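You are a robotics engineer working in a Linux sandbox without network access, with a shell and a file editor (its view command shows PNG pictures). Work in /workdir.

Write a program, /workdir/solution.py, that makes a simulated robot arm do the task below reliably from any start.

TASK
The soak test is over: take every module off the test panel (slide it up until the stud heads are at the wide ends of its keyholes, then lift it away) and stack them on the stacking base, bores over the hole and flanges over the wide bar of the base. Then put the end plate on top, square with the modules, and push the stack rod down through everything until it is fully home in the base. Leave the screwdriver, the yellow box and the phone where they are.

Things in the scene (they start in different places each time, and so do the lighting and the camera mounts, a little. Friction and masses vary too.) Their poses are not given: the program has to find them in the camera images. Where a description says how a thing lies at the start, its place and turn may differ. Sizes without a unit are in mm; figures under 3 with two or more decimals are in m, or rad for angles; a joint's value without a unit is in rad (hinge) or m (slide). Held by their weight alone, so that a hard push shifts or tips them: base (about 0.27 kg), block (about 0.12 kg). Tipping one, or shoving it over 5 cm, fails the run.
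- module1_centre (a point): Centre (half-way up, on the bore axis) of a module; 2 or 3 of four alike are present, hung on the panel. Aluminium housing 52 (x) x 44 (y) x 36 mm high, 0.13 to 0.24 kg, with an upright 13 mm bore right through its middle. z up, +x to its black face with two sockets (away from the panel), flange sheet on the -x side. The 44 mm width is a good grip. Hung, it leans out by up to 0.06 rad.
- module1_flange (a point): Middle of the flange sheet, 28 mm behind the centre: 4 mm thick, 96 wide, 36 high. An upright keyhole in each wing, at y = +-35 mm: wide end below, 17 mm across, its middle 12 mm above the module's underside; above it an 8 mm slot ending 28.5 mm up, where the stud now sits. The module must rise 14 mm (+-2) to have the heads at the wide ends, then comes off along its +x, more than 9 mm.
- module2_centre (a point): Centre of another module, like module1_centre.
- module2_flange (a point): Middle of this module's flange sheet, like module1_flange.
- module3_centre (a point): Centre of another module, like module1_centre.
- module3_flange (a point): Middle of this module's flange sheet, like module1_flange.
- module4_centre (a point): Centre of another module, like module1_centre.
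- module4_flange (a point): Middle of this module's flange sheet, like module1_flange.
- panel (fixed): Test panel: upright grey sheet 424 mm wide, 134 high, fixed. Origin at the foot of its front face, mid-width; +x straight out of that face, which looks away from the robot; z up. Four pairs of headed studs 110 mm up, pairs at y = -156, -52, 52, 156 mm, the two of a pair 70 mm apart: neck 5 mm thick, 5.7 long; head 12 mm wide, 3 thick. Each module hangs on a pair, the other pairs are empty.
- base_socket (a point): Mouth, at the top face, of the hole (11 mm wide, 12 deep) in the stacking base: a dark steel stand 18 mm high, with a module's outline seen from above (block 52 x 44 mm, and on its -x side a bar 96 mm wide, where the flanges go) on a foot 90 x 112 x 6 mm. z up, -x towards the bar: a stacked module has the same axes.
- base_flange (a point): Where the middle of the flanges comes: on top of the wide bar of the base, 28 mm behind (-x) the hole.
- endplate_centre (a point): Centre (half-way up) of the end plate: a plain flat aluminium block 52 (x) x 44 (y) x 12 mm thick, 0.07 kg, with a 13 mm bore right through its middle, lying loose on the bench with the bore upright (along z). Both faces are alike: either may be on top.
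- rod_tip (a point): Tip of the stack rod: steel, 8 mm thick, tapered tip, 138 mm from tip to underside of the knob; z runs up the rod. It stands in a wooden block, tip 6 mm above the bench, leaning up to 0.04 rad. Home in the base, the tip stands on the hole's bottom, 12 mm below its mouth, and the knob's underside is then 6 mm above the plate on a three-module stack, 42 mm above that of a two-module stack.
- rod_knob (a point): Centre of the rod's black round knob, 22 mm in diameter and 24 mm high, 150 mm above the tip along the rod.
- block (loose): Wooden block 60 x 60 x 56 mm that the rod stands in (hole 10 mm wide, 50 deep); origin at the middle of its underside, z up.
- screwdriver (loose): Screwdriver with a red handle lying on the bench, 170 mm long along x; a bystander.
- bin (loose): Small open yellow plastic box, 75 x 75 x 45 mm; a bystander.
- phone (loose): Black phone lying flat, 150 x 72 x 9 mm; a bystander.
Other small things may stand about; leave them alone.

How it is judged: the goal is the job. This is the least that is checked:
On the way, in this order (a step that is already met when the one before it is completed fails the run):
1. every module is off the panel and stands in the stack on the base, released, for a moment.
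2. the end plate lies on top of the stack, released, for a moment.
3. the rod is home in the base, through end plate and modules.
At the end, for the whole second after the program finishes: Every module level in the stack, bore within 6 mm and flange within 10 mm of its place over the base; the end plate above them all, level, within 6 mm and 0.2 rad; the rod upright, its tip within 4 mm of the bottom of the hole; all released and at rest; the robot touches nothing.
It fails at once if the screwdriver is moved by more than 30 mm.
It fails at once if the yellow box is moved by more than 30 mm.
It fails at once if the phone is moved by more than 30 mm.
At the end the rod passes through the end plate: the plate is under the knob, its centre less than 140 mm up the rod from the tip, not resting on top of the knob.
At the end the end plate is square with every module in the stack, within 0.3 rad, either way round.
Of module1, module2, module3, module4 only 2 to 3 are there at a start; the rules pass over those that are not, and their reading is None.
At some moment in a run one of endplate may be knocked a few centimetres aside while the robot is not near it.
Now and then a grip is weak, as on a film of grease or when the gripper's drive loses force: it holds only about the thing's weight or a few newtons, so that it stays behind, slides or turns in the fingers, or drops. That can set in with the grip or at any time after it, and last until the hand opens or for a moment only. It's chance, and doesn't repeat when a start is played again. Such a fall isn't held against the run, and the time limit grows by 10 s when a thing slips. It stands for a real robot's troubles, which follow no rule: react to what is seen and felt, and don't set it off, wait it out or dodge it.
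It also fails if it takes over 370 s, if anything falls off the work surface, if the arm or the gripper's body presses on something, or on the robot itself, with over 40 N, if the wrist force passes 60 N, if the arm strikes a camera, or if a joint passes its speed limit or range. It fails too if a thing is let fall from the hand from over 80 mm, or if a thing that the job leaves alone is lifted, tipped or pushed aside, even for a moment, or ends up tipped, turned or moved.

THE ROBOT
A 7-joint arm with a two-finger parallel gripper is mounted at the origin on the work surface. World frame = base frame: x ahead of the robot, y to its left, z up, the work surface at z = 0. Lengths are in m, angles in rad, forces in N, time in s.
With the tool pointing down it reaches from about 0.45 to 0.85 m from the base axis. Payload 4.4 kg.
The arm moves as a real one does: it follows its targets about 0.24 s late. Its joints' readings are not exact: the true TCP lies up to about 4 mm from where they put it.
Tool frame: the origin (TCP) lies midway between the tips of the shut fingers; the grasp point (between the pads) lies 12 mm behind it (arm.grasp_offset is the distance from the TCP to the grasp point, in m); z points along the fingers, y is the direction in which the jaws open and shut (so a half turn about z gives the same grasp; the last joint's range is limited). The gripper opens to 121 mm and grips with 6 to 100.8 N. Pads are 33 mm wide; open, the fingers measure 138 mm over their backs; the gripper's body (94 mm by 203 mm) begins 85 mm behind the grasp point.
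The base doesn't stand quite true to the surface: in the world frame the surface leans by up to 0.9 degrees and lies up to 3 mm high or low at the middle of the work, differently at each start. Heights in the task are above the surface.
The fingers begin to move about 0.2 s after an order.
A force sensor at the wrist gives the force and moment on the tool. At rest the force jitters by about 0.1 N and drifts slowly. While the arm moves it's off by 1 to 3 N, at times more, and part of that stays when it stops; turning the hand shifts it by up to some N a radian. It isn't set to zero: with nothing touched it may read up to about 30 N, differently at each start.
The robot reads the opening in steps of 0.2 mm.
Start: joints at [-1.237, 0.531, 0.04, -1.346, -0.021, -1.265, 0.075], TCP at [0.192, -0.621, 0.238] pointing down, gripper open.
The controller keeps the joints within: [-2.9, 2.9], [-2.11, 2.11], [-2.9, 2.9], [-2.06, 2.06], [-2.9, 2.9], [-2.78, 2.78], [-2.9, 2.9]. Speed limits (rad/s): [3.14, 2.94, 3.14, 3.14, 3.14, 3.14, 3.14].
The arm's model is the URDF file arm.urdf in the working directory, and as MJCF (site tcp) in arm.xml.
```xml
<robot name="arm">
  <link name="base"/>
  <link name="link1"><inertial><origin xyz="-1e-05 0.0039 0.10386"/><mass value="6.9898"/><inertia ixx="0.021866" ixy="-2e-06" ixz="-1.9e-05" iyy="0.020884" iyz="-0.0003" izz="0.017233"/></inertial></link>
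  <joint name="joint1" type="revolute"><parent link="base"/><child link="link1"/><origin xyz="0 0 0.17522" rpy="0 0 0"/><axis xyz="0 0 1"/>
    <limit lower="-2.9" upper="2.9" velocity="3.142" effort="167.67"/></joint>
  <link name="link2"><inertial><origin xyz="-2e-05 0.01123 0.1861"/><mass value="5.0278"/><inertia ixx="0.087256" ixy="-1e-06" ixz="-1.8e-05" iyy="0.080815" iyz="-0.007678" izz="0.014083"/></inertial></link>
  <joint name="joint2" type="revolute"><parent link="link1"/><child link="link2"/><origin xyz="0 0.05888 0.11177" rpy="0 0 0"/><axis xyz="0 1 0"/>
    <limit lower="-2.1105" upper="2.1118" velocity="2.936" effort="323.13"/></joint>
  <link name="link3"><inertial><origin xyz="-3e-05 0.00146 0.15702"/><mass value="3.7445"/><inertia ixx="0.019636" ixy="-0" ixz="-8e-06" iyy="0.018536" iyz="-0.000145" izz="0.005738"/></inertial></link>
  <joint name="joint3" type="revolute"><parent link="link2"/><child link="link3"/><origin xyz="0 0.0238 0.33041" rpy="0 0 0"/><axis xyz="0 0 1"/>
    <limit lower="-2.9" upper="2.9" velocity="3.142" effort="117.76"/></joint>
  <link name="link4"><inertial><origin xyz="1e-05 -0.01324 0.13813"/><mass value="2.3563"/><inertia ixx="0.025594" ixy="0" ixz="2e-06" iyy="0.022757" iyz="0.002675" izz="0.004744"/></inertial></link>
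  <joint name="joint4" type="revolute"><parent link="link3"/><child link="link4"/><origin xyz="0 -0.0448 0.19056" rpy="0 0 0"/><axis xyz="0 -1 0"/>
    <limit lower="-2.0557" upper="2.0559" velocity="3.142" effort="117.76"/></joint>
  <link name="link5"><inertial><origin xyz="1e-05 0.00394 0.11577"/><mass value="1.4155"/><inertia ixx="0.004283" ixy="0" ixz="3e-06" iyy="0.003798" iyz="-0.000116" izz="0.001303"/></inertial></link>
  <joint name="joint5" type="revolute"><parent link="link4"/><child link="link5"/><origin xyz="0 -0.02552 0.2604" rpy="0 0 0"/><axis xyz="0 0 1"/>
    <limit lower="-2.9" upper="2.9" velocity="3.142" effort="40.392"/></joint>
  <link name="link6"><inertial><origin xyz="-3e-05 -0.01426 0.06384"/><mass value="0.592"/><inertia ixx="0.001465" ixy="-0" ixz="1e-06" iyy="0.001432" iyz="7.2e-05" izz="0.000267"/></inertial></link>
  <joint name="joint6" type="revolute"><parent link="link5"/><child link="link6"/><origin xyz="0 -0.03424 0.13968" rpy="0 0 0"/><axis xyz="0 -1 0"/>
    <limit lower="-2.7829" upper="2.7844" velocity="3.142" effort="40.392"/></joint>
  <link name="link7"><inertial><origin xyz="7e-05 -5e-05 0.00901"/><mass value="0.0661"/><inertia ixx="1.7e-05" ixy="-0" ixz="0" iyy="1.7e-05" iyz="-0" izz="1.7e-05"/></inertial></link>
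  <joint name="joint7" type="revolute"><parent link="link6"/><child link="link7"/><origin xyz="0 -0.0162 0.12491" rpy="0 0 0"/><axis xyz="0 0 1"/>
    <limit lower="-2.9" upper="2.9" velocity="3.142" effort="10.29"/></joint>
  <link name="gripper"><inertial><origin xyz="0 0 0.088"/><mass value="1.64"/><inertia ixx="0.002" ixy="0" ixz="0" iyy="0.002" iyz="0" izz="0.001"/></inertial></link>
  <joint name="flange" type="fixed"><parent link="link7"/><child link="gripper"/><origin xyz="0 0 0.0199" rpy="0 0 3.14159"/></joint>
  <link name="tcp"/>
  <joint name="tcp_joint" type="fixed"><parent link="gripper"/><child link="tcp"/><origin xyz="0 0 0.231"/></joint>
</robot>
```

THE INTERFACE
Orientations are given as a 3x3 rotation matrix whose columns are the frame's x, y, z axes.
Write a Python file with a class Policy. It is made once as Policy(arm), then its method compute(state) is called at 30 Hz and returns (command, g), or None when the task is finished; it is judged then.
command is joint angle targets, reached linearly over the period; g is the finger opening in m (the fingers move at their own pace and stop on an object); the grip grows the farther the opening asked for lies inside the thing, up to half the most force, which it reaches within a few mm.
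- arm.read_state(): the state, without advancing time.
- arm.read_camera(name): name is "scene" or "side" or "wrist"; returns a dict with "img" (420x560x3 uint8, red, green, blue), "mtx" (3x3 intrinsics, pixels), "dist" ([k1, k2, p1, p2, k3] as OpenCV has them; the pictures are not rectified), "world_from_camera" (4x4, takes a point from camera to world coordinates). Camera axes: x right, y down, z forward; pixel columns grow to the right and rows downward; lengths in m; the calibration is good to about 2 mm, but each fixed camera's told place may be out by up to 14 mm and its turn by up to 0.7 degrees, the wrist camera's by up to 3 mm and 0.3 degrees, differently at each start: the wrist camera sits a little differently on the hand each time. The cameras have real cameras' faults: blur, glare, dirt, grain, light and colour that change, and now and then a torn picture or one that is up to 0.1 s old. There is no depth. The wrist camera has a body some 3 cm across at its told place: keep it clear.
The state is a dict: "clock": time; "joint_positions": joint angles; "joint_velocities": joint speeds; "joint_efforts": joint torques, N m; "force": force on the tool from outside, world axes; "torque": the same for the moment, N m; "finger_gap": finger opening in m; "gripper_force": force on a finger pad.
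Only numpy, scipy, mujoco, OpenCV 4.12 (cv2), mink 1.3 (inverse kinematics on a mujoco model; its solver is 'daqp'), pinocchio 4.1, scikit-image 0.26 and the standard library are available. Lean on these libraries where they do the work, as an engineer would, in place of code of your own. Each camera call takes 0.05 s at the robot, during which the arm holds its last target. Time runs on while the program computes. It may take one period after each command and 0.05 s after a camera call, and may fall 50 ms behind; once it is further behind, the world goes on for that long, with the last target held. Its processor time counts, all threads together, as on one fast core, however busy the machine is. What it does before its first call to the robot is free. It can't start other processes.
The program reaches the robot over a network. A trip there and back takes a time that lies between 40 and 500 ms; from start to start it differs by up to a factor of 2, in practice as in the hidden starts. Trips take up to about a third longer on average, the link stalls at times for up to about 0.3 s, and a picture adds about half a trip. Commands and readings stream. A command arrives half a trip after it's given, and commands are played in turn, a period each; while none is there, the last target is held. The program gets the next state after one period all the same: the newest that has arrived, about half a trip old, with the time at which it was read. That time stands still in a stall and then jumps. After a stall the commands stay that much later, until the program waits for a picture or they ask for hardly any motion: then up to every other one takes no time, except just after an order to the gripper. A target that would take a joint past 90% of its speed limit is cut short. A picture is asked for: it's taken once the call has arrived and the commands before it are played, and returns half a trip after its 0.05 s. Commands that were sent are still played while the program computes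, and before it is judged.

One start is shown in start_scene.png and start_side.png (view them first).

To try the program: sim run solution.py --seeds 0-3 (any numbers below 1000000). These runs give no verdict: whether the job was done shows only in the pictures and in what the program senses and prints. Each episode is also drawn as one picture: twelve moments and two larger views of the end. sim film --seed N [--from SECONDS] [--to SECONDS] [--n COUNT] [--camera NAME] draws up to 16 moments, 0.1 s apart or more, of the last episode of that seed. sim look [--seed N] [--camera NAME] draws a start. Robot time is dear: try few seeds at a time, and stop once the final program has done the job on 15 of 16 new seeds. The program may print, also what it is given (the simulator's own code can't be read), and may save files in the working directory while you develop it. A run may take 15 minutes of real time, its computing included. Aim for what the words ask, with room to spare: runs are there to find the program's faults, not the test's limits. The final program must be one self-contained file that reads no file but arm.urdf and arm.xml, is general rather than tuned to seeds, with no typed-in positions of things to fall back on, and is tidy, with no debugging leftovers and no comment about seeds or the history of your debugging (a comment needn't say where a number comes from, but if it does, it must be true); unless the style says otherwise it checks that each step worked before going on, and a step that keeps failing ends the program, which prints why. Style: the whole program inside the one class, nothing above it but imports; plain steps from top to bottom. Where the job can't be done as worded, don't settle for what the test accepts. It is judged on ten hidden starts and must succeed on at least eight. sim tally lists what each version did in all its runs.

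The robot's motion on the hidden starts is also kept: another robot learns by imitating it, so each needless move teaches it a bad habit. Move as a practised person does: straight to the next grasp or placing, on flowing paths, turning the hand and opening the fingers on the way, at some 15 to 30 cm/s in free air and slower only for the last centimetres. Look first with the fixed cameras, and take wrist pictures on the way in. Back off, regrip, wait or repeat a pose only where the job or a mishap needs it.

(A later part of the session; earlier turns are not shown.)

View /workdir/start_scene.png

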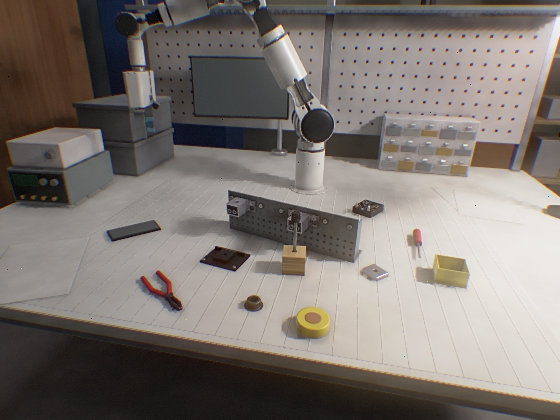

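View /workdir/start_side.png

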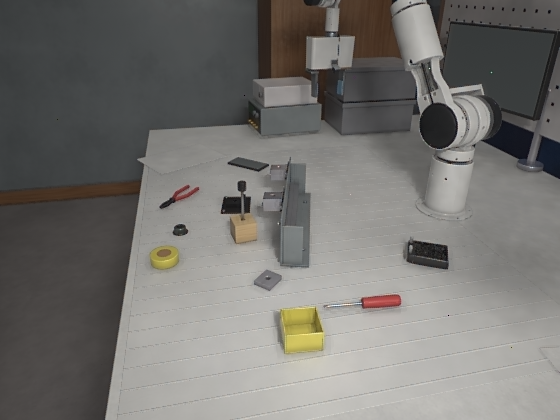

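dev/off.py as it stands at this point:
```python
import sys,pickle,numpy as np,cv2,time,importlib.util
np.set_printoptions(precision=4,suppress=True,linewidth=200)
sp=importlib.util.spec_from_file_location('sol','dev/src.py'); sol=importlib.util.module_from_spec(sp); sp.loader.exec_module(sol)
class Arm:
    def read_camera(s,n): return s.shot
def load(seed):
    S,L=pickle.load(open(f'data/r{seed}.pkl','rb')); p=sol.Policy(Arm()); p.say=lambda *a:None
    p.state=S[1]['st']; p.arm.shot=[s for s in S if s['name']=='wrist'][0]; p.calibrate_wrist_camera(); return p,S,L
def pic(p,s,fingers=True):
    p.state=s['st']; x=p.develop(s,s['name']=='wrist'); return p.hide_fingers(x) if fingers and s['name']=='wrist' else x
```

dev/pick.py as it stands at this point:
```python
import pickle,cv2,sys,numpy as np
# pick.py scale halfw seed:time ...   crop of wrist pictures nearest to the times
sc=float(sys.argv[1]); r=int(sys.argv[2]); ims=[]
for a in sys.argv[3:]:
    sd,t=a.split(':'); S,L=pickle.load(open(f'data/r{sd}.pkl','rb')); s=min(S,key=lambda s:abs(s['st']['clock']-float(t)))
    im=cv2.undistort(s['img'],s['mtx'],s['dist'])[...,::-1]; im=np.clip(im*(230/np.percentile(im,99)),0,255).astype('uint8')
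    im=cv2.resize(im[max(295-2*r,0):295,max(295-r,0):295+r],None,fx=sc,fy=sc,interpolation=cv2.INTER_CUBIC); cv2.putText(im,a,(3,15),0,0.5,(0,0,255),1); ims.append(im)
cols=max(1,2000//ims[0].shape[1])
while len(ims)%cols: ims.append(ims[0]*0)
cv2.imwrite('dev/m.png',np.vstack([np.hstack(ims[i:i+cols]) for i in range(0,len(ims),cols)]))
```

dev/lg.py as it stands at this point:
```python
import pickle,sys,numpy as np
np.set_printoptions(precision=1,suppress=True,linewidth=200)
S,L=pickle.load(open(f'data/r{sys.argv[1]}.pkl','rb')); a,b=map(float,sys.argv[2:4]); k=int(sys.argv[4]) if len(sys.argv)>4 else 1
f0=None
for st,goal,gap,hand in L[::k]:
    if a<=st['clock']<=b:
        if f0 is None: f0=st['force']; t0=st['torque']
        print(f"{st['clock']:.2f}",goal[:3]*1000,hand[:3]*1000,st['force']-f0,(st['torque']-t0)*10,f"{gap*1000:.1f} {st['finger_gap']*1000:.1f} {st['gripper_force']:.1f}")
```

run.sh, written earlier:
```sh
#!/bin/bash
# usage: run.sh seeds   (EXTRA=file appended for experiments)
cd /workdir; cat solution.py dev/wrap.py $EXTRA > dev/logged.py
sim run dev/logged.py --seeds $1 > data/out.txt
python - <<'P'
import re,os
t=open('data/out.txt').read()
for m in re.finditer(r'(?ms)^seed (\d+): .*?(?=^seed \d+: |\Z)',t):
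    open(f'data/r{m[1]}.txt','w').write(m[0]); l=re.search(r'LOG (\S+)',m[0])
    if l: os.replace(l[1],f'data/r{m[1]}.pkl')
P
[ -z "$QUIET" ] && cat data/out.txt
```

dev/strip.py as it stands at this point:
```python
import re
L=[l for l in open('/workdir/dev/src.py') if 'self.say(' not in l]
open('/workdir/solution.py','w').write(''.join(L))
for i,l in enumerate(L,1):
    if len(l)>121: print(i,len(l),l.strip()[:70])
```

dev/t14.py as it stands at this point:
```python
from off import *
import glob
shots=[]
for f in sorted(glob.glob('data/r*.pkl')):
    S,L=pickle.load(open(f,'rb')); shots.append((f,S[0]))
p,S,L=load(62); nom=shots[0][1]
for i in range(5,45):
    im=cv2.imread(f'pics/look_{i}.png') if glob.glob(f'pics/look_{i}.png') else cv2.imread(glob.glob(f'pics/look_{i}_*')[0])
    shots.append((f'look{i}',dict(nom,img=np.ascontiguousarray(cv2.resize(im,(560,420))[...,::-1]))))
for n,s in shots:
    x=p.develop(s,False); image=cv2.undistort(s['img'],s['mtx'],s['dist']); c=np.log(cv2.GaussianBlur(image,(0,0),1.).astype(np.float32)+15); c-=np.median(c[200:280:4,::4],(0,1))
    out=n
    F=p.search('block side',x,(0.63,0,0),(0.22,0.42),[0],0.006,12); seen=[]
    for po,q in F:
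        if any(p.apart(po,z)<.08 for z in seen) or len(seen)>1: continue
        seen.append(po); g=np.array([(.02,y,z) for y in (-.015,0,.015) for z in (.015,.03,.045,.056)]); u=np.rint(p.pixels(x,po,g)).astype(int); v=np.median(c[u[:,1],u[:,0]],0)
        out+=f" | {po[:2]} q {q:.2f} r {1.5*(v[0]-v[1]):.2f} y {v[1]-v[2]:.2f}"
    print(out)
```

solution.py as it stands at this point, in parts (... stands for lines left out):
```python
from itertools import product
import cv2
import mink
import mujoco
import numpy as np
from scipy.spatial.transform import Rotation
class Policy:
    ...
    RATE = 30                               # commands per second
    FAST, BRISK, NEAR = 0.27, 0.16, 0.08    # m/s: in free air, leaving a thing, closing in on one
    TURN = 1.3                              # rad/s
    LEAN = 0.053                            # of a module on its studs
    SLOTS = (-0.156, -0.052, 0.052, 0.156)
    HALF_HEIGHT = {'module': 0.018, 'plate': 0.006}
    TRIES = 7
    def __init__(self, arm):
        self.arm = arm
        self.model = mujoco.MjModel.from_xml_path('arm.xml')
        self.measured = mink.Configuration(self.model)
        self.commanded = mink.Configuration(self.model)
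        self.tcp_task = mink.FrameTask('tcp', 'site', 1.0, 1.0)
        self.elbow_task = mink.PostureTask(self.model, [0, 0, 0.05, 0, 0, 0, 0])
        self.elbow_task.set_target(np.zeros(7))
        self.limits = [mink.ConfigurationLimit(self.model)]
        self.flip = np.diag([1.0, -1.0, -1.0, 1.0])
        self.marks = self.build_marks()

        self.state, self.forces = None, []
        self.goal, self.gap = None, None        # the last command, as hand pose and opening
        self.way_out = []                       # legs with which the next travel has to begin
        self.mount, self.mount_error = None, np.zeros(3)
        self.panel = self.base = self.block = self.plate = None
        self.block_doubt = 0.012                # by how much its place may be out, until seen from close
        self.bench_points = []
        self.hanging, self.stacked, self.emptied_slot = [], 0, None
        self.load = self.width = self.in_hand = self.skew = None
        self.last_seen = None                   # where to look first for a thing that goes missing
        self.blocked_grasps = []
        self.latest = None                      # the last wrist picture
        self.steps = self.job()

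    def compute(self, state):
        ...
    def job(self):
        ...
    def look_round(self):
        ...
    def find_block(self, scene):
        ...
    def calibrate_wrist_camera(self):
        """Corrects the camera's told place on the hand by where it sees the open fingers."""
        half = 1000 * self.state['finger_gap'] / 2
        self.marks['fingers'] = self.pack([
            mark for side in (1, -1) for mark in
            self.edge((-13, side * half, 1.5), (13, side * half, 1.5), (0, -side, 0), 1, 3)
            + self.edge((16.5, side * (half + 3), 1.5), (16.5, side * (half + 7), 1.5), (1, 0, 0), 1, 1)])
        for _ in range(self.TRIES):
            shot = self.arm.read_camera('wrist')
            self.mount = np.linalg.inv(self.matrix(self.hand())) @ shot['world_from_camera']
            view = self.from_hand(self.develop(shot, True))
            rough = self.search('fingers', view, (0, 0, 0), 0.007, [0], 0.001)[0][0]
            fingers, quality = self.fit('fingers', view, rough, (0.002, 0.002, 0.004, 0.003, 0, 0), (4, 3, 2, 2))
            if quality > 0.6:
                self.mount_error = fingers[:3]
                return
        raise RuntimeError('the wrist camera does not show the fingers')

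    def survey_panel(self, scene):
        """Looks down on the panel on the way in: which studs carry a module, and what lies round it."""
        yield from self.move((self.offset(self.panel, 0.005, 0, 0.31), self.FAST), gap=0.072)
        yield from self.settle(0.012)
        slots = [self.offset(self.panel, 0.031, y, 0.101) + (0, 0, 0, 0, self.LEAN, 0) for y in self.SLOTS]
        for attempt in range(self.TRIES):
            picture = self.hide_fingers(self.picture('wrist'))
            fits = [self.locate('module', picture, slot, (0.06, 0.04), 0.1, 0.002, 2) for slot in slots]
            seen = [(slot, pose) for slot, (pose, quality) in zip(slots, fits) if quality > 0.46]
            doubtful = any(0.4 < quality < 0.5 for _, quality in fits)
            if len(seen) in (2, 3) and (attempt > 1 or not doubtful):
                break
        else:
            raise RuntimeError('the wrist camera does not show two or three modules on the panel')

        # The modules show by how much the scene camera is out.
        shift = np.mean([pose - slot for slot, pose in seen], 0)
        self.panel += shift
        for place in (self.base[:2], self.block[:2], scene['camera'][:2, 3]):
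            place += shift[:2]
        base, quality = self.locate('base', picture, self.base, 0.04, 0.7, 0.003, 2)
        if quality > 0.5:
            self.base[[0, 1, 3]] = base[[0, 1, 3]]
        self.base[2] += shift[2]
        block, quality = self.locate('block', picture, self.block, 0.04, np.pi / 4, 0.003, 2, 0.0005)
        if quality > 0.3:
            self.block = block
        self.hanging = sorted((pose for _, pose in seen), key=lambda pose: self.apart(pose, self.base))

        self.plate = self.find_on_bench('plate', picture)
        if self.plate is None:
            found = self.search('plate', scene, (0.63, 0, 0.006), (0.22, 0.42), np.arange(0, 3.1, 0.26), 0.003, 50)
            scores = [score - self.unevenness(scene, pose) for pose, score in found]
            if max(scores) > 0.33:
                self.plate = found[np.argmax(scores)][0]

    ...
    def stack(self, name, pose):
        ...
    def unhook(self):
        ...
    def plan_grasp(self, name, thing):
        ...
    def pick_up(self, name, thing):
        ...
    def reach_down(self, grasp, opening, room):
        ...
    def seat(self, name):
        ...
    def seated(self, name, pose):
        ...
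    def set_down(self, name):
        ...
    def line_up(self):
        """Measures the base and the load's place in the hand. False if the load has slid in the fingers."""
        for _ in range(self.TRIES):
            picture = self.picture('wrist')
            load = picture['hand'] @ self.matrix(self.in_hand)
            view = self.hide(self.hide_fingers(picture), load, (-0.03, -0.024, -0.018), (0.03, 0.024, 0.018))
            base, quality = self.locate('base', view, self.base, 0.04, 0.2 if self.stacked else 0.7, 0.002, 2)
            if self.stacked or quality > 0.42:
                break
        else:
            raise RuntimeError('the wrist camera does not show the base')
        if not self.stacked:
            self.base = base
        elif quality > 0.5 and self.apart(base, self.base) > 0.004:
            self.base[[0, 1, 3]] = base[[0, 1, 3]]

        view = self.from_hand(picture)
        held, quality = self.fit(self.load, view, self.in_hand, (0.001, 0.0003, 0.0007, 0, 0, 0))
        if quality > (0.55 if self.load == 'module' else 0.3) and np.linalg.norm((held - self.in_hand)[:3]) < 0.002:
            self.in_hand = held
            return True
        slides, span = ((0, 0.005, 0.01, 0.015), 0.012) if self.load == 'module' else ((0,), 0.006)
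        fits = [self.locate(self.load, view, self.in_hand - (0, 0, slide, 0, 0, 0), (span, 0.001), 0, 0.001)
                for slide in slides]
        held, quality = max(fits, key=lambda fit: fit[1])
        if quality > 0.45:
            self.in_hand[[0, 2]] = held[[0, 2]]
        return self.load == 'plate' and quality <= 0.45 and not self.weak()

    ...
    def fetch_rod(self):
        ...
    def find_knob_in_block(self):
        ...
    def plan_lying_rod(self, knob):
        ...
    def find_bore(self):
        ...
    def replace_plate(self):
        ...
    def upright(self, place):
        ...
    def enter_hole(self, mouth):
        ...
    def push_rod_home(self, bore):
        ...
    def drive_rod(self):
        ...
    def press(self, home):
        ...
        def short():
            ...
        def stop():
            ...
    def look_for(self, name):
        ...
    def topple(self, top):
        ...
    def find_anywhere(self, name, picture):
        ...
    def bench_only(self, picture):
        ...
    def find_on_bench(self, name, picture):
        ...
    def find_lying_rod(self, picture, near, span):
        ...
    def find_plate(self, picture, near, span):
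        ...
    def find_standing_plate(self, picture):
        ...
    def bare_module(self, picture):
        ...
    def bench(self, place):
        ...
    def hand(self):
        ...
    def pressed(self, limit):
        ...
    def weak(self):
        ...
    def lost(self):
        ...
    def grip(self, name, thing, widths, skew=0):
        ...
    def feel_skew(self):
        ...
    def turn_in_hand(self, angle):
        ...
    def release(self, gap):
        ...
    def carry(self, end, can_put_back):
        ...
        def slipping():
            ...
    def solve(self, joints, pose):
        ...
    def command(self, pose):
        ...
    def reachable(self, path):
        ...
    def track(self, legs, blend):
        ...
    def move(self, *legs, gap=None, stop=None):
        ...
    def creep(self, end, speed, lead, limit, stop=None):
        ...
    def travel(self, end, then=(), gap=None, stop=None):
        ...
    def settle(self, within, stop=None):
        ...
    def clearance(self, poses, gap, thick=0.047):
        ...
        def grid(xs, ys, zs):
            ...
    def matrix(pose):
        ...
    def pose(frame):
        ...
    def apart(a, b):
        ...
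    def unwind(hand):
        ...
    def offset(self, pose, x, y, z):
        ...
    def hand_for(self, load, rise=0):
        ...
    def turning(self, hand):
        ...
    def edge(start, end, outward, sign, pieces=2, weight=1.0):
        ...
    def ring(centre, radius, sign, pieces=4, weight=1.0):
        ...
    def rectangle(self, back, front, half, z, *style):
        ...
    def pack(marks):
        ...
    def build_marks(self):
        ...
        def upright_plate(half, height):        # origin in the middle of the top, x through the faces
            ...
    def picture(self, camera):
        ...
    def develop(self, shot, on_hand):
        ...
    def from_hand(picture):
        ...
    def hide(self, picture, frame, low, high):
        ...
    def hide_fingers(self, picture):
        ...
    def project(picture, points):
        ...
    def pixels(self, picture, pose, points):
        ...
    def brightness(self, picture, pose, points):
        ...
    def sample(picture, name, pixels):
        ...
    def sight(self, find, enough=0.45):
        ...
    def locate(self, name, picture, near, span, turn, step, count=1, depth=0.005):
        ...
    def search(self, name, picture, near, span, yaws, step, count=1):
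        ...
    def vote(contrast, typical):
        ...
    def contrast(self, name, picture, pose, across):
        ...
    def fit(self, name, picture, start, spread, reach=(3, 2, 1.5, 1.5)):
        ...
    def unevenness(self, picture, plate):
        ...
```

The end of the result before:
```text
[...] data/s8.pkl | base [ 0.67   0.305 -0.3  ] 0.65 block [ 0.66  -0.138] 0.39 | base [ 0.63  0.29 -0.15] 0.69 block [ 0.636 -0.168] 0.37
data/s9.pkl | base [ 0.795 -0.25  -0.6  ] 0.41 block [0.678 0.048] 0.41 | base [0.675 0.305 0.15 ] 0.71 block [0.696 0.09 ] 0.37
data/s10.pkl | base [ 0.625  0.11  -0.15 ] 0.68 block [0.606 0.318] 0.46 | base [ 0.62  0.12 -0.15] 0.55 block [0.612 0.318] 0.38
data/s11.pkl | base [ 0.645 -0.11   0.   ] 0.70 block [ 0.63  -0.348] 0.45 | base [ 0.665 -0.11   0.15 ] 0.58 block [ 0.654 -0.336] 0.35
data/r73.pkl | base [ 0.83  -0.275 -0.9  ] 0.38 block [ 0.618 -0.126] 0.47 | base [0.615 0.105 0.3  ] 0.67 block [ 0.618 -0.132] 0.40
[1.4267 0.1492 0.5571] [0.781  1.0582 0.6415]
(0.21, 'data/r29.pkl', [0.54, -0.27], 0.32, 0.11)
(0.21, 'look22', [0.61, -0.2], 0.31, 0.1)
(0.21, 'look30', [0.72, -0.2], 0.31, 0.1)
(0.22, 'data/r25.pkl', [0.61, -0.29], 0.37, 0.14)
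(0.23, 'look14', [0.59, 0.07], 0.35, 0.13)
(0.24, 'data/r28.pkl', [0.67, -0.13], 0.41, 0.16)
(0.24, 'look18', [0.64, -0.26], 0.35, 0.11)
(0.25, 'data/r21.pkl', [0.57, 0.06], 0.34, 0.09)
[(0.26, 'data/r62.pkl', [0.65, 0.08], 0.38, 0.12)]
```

```bash
cd /workdir && python - <<'E'
s=open('dev/src.py').read()
def rep(a,b):
    global s
    assert s.count(a)==1,(s.count(a),a); s=s.replace(a,b)
def between(a,b,new):
    global s
    i=s.index(a); j=s.index(b,i) if b else len(s); s=s[:i]+new+s[j:]
rep("""            if quality > 0.4 and base > 0.4 and block > 0.18:
                return scene
""","""            if quality > 0.4 and base > 0.44 and block > 0.18:
                self.from_scene = [bases[0][0][:2], blocks[0][0][:2], scene['camera'][:2, 3]]
                self.block_doubt = 0.012 if self.block is blocks[0][0] else 0.025
                return scene
""")
rep("self.block_doubt = 0.012                # by","self.from_scene = []                    # places that share the scene camera's error\n        self.block_doubt = None                 # by")
rep("by how much its place may be out, until seen from close","by how much the block's place may be out")
rep("            if quality > 0.6:\n                self.mount_error","            if quality > 0.5:\n                self.mount_error")
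between("        slots = [self.offset(self.panel, 0.031","        base, quality = self.locate('base', picture",'''        slots = np.array([self.offset(self.panel, 0.031, y, 0.101) + (0, 0, 0, 0, self.LEAN, 0) for y in self.SLOTS])
        for _ in range(self.TRIES):
            # The clearest module shows by how much the scene camera is out, and so where the others must be.
            picture = self.hide_fingers(self.picture('wrist'))
            fits = [self.locate('module', picture, slot, (0.06, 0.04), 0.1, 0.002, 2) for slot in slots]
            k = np.argmax([quality for _, quality in fits])
            module, clearest = fits[k]
            places = [self.offset(module, 0, y - self.SLOTS[k], 0) for y in self.SLOTS]
            fits = [self.locate('module', picture, place, 0.006, 0.03, 0.0015) for place in places]
            self.say('slots', np.array([quality for _, quality in fits]))
            seen = [(slot, pose) for slot, (pose, quality) in zip(slots, fits) if quality > 0.65 * clearest]
            if clearest > 0.45 and len(seen) in (2, 3):
                break
        else:
            raise RuntimeError('the wrist camera does not show two or three modules on the panel')
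        shift = np.mean([pose - slot for slot, pose in seen], 0)
        self.panel += shift
        for place in self.from_scene:
            place += shift[:2]

''')
rep("self.locate('base', picture, self.base, 0.04, 0.7, 0.003, 2)","self.locate('base', picture, self.base, 0.05, 0.7, 0.003, 2)")
open('dev/src.py','w').write(s)
E
cat > dev/t17.py <<'E'
from off import *
import glob,itertools
for f in sorted(glob.glob('data/r*.pkl')):
    sd=int(f[6:-4])
    if sd==73: continue
    p,S,L=load(sd); log=[]; p.say=lambda *a: log.append(a)
    p.arm.shot=S[0]; scene=p.look_round(); b0=p.base.copy(); p.arm.shot=S[2]; p.state=S[2]['st']
    p.move=lambda *a,**k: iter(()); p.settle=lambda *a,**k: iter(())
    list(p.survey_panel(scene)); print(sd,[a[1] for a in log if a[0]=='slots'],len(p.hanging),(p.base-b0)[:2],None if p.plate is None else p.plate[:2])
E
python dev/t17.py 2>&1 | grep -v Warn
```

```text
10 [array([0.5896, 0.2881, 0.6656, 0.6379])] 3 [-0.0077 -0.0131] [ 0.5246 -0.1564]
11 [array([0.153 , 0.6283, 0.7115, 0.1375])] 2 [0.0004 0.0042] [0.606 0.168]
12 [array([0.6301, 0.6568, 0.1313, 0.6975])] 3 [-0.0101 -0.0064] [ 0.6055 -0.117 ]
13 [array([0.1382, 0.6173, 0.6631, 0.6734])] 3 [-0.0058 -0.017 ] [ 0.5868 -0.3348]
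14 [array([0.6204, 0.1444, 0.6757, 0.6872])] 3 [-0.0031 -0.0059] [0.678 0.126]
15 [array([0.5966, 0.1654, 0.1236, 0.6375])] 2 [-0.0192 -0.0084] [ 0.6004 -0.1719]
16 [array([0.6221, 0.6916, 0.1318, 0.7169])] 3 [-0.0218 -0.0146] None
17 [array([0.682 , 0.1526, 0.7214, 0.1682])] 2 [-0.0122 -0.0072] [ 0.6034 -0.1682]
18 [array([0.5621, 0.128 , 0.6182, 0.6549])] 3 [-0.0198 -0.0173] [ 0.687 -0.177]
19 [array([0.6711, 0.2502, 0.2607, 0.6507])] 2 [ 0.014  -0.0073] [ 0.69  -0.189]
20 [array([0.1545, 0.6348, 0.6558, 0.6524])] 3 [-0.0018 -0.0029] [ 0.5777 -0.3137]
21 [array([0.1521, 0.6032, 0.6663, 0.6441])] 3 [0.0119 0.005 ] [0.5355 0.3363]
22 [array([0.6563, 0.1623, 0.1281, 0.6797])] 2 [ 0.0057 -0.0093] [ 0.705 -0.048]
23 [array([0.1911, 0.6124, 0.646 , 0.19  ])] 2 [ 0.0084 -0.0133] [0.6187 0.1048]
25 [array([0.6299, 0.1682, 0.6755, 0.1475])] 2 [-0.0153 -0.0101] [0.7182 0.0008]
26 [array([0.5993, 0.1544, 0.6704, 0.6573])] 3 [-0.0185 -0.017 ] [0.6364 0.0103]
27 [array([0.1606, 0.5632, 0.6485, 0.6281])] 3 [-0.0177 -0.0145] [0.6006 0.2781]
28 [array([0.1254, 0.6162, 0.2039, 0.6687])] 2 [ 0.0059 -0.0201] [0.63  0.255]
29 [array([0.613 , 0.1936, 0.1822, 0.6526])] 2 [-0.0315 -0.0041] [ 0.5571 -0.0725]
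30 [array([0.1865, 0.6451, 0.6722, 0.732 ])] 3 [-0.0098 -0.0128] [ 0.6353 -0.2286]
5 [array([0.1671, 0.6637, 0.1991, 0.6616])] 2 [-0.0057  0.0053] [ 0.673  -0.0036]
60 [array([0.6634, 0.6181, 0.18  , 0.618 ])] 3 [-0.0036 -0.0078] [0.699 0.108]
62 [array([0.1849, 0.6083, 0.1471, 0.6233])] 2 [-0.0022 -0.0015] [0.6065 0.2182]
```

```bash
cd /workdir && sed -i 's/if quality > 0.65 \* clearest\]/if quality > 0.37]/; s/if self.stacked or quality > 0.42:/if self.stacked or quality > 0.38:/' dev/src.py && python dev/strip.py; QUIET=1 dev/run.sh 72,73; cut -c1-150 data/out.txt | grep -v -E "fingers \[|screws|module \[|from above|sight|held|grip 0"
```

```text
seed 72: ran (61.5 s, 0.4 s of it while the program computed)
  peaks (forces smoothed over 0.04 s; joint_speed as a share of its limit): {'wrist_N': 21.68, 'joint_speed': 0.24}
  printed:
    0.0 scene [ 0.4223 -0.1554 -0.0012 -0.1208  0.      0.    ] 0.6743 [(array([0.54 , 0.3  , 0.018, 0.   , 0.   , 0.   ]), np.float32(0.6724163))] [(
    3.2 slots [0.1954 0.6596 0.6809 0.1537]
    3.2 shift [-0.0215 -0.015  -0.0005  0.0152 -0.     -0.    ] base [-0.039  -0.0482 -0.0003  0.7197 -0.     -0.    ] 0.0408
    3.2   on bench? [ 0.5594  0.0011  0.0055  0.3606 -0.      0.    ] 0.7647
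    10.8 base [ 0.0085  0.0159  0.0069  0.003  -0.     -0.    ] 0.5707
    13.8 touch True -0.0066
    14.2 placed [ 0.0004  0.0002 -0.     -0.0033 -0.      0.    ] 0.7371
    The grip on the module is weak.
    28.6 base [ 0.0009  0.0004  0.0064 -0.0049 -0.     -0.    ] 0.5117
    30.4 touch True -0.0003
    30.9 placed [ 0.0004  0.0003 -0.0003 -0.0009 -0.     -0.    ] 0.7266
    30.9 grasp 0.3576 [0.5594 0.0011 0.0037 0.3606 0.     0.    ] 0.062 0.0216
    Looking for the plate.
    36.1   on bench? [0.4904 0.0027 0.0062 0.3618 0.     0.    ] 0.6457
    36.1 grasp 1.2674 [0.4904 0.0027 0.0037 0.1618 0.     0.    ] 0.067 0.0111
    38.1 loose [ 0.4891  0.0058  0.0063  0.3578  0.     -0.    ] [-0.0013  0.0031  0.0001 -0.004   0.     -0.    ]
    38.1 grasp 1.004 [0.4891 0.0058 0.0038 0.1578 0.     0.    ] 0.067 0.0095
    42.9 base [ 0.0007  0.0008  0.0021 -0.0024 -0.     -0.    ] 0.4786
    44.8 touch True -0.0004
    45.3 placed [ 0.0009 -0.0003  0.0001  0.0631 -0.      0.    ] 0.6176
    48.4 block [-0.0001 -0.0001 -0.     -0.0017 -0.     -0.    ] knob [ 0.0022  0.0053  0.156  -0.0002 -0.      0.    ] 0.6583
    53.7 bore [ 0.0026 -0.0013  0.0007  0.0607  0.     -0.    ] 0.7682
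    58.9 bottom -0.0006
    Done: the rod is home through the end plate and 2 modules.
    LOG data/t241049359.pkl
seed 73: ran (93.37 s, 2.87 s of it while the program computed)
  peaks (forces smoothed over 0.04 s; joint_speed as a share of its limit): {'wrist_N': 20.57, 'joint_speed': 0.53}
  printed:
    0.0 scene [ 0.4672  0.0596 -0.0023  0.1412 -0.     -0.    ] 0.7269 [(array([ 0.83 , -0.275,  0.018, -0.9  ,  0.   ,  0.   ]), np.float32(0.3802329
    4.4 slots [0.1598 0.1651 0.6458 0.6696]
    4.4 shift [-0.0011 -0.0033  0.0011 -0.0011 -0.      0.    ] base [-0.0015 -0.0015  0.007  -0.0092 -0.     -0.    ] 0.6667
    4.4   on bench? [ 0.6323 -0.1502  0.0071  2.4835 -0.     -0.    ] 0.4264
    4.4 scene plate [ 0.816 -0.288  0.006  1.56   0.     0.   ] 0.1636
    10.8 base [ 0.0014 -0.001   0.0027 -0.0061 -0.     -0.    ] 0.5239
    12.5 touch True 0.0005
    12.9 placed [ 0.0004 -0.0001 -0.0002 -0.002  -0.     -0.    ] 0.6898
    19.7 base [-0.     -0.0002  0.0002  0.003  -0.     -0.    ] 0.5333
    21.5 touch True 0.0
    21.9 placed [ 0.0005  0.0002  0.0003 -0.002   0.      0.    ] 0.6726
    Looking for the plate.
    23.8   on stack? [ 0.6165  0.1033  0.0994  0.2805 -0.     -0.    ] 0.5663
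    23.8   on stack? [ 0.6164  0.1033  0.0999  0.8822 -0.     -0.    ] 0.5663
    23.8   on stack? [ 0.6167  0.1035  0.0998 -1.025  -0.     -0.    ] 0.5607
    23.8   on stack? [ 0.6168  0.1036  0.1002 -0.2385 -0.     -0.    ] 0.5462
    23.8   on bench? [ 0.5648 -0.1603  0.0101  2.4732 -0.      0.    ] 0.4688
    23.8   standing? [ 0.6149  0.024   0.0549  0.6855 -0.     -0.    ] 0.3336
    25.4   on bench? [ 0.5647 -0.1592  0.0099  2.5222 -0.     -0.    ] 0.5257
    25.4 grasp 9.2142 [ 0.5621 -0.171   0.0148  1.3514 -0.5     0.    ] 0.08 -0.0045
    28.1 loose [ 0.558  -0.1611  0.0098  2.5268 -0.      0.    ] [-0.0067 -0.0018 -0.0003  0.0046  0.      0.    ]
    28.1 grasp 7.6086 [ 0.5555 -0.1728  0.0145  1.356  -0.5     0.    ] 0.08 -0.0032
    Looking for the plate.
    36.8   on bench? [ 0.5589 -0.1609  0.0099  2.5218  0.      0.    ] 0.6489
    36.8 grasp 9.6946 [ 0.5563 -0.1726  0.0148 -1.7906  0.5     0.    ] 0.08 -0.0037
    39.7 loose [ 0.5602 -0.1626  0.0099  2.5243  0.     -0.    ] [ 0.0013 -0.0017 -0.0002  0.0025  0.     -0.    ]
    39.7 grasp 7.1273 [ 0.5576 -0.1743  0.0146 -1.7881  0.5     0.    ] 0.08 -0.0016
    Looking for the plate.
    48.9   on bench? [ 0.5591 -0.1608  0.01    2.529   0.      0.    ] 0.6638
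    48.9 grasp 16.7813 [ 0.5566 -0.1725  0.0148  1.3582 -0.5     0.    ] 0.08 -0.0031
    51.2 loose [ 0.558  -0.161   0.0098  2.5254 -0.      0.    ] [-0.0011 -0.0002 -0.0003 -0.0036 -0.     -0.    ]
    51.2 grasp 15.6646 [ 0.5554 -0.1727  0.0145  1.3547 -0.5     0.    ] 0.08 -0.0034
    Looking for the plate.
    59.9   on bench? [ 0.5588 -0.1609  0.01    2.527   0.      0.    ] 0.6498
    59.9 grasp 17.4591 [ 0.569  -0.1545  0.0076  0.5562  0.      0.    ] 0.08 -0.0147
    61.7 loose [ 0.5587 -0.1605  0.0098  2.5236  0.      0.    ] [-0.0001  0.0004 -0.0003 -0.0034 -0.     -0.    ]
    61.7 grasp 17.2335 [ 0.569  -0.1542  0.0073  0.5528  0.      0.    ] 0.08 -0.0145
    70.2 base [-0.0006 -0.0002  0.0005  0.021  -0.     -0.    ] 0.4499
    70.2 SLID [ 0.0078  0.0018  0.0082  0.0412 -0.      0.    ] 0.4129
    72.0 touch True 0.0004
    72.5 placed [ 0.0015  0.0025  0.0001 -0.0329  0.      0.    ] 0.4181
    74.8 block [ 0.0003 -0.0218 -0.0002  0.0113  0.      0.    ] knob [-0.0087  0.0054  0.156   0.0034 -0.      0.    ] 0.6662
    79.0 bore [ 0.0004  0.0001 -0.0003  0.1711 -0.     -0.    ] 0.6474
    79.0 bore [ 0.0004  0.0002 -0.0002  0.1735 -0.     -0.    ] 0.6669
    The end plate is out of place: putting the rod back first.
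    79.0   on stack? [ 0.6153  0.1027  0.1001  0.4687 -0.     -0.    ] 0.6698
    82.9 ROD hits mouth 0 -0.0038
    84.3 ROD hits mouth 0.035 0.0003
    85.7 ROD hits mouth -0.035 0.0004
    87.2 ROD hits mouth 0.07 -0.0
    88.6 ROD hits mouth -0.07 0.0006
    90.2 ROD hits mouth 0.105 -0.0006
    91.7 ROD hits mouth -0.105 0.0002
    Stopped: the rod does not go back into the block
    LOG data/t273626563.pkl
seed 72 drawn, picture: /workdir/pics/film_65_72.png
seed 73 drawn, picture: /workdir/pics/film_65_73.png
2 run
```

```bash
cd /workdir && grep -E "BLOCK|grip|block" data/r73.txt | cut -c1-170; python dev/pick.py 1.3 200 73:4.4 73:28.1 73:36.8 73:61.7 73:70.2 73:72.5 73:74.8 73:79 72:33.5; python dev/lg.py 73 81.6 83.2 3 | cut -c1-110; sim film --seed 73 --from 30 --to 92 --n 16 --camera wrist
```

View /workdir/dev/m.png

```text
    4.4 block from above [ 0.6176 -0.1107 -0.      0.2639  0.      0.    ] [ 0.0007  0.0186 -0.      0.2639  0.      0.    ] 0.3956
    8.0 grip 0.0439 50.3588
    16.7 grip 0.0439 50.3749
    34.1 grip 0.0491 0.0
    45.9 grip 0.0494 0.0
    57.2 grip 0.0491 0.0
    67.5 grip 0.0599 46.4809
    74.8 block [ 0.0003 -0.0218 -0.0002  0.0113  0.      0.    ] knob [-0.0087  0.0054  0.156   0.0034 -0.      0.    ] 0.6662
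    76.7 grip 0.0211 50.3872
    Stopped: the rod does not go back into the block
81.63 [ 617.9 -132.5  207.4] [ 618.1 -131.   219.7] [0. 0. 0.] [0. 0. 0.] 16.0 21.1 50.4
81.73 [ 617.9 -132.5  204. ] [ 618.6 -131.5  219.3] [0.  0.4 0.7] [-0.1 -0.1  0.1] 16.0 21.1 50.4
81.82 [ 617.9 -132.5  202.3] [ 619.  -132.   217.5] [0.5 0.2 0.1] [-0.3 -0.3  0.1] 16.0 21.1 50.4
81.93 [ 617.9 -132.5  201.1] [ 618.4 -132.3  212.9] [ 0.2 -0.5  0.3] [-0.   0.2  0. ] 16.0 21.1 50.4
82.03 [ 617.9 -132.5  199.9] [ 618.1 -132.4  209.2] [-0.6  0.1  0.3] [-0.3 -0.1 -0.1] 16.0 21.1 50.4
82.12 [ 617.9 -132.5  198.7] [ 617.9 -132.5  205.9] [0.1 0.1 0.6] [-0.1 -0.   0. ] 16.0 21.1 50.4
82.22 [ 617.9 -132.5  197.5] [ 617.9 -132.5  203.7] [ 0.3 -0.  -0. ] [-0.2  0.1 -0.1] 16.0 21.1 50.4
82.33 [ 617.9 -132.5  196.5] [ 617.9 -132.6  202. ] [-0.1 -0.2  0.1] [-0.1  0.  -0. ] 16.0 21.1 50.4
82.43 [ 617.9 -132.5  195.3] [ 618.  -132.5  200.7] [-0.  -0.1 -0.1] [-0.1  0.1  0. ] 16.0 21.1 50.4
82.53 [ 617.9 -132.5  194.1] [ 617.9 -132.5  199.5] [ 0.3 -0.1  0.4] [-0.3  0.6 -0.1] 16.0 21.1 50.4
82.62 [ 617.9 -132.5  192.9] [ 617.8 -132.6  198.2] [-0.1 -0.1  0.6] [-0.2  0.7 -0.1] 16.0 21.1 50.4
82.73 [ 617.9 -132.5  191.7] [ 617.9 -132.6  197. ] [ 0.  -0.3  0.7] [-0.2  0.7  0. ] 16.0 21.1 50.4
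82.83 [ 617.9 -132.5  190.5] [ 617.9 -132.6  196. ] [-0.7  0.2  4.6] [-0.1  1.6 -0. ] 16.0 21.1 50.4
82.93 [ 617.9 -132.5  195.9] [ 618.2 -133.   195.5] [-1.4  0.2 10.1] [0.5 4.5 0.1] 16.0 21.1 50.4
83.03 [ 617.9 -132.5  200.6] [ 618.4 -133.3  195.2] [-1.8  0.3 14.7] [0.9 6.8 0.1] 16.0 21.1 50.4
83.12 [ 617.9 -132.5  203.6] [ 618.7 -133.6  194.8] [-2.6  0.1 19.6] [ 1.1  9.3 -0. ] 16.0 21.1 50.4
picture: /workdir/pics/part_16_73.png
```

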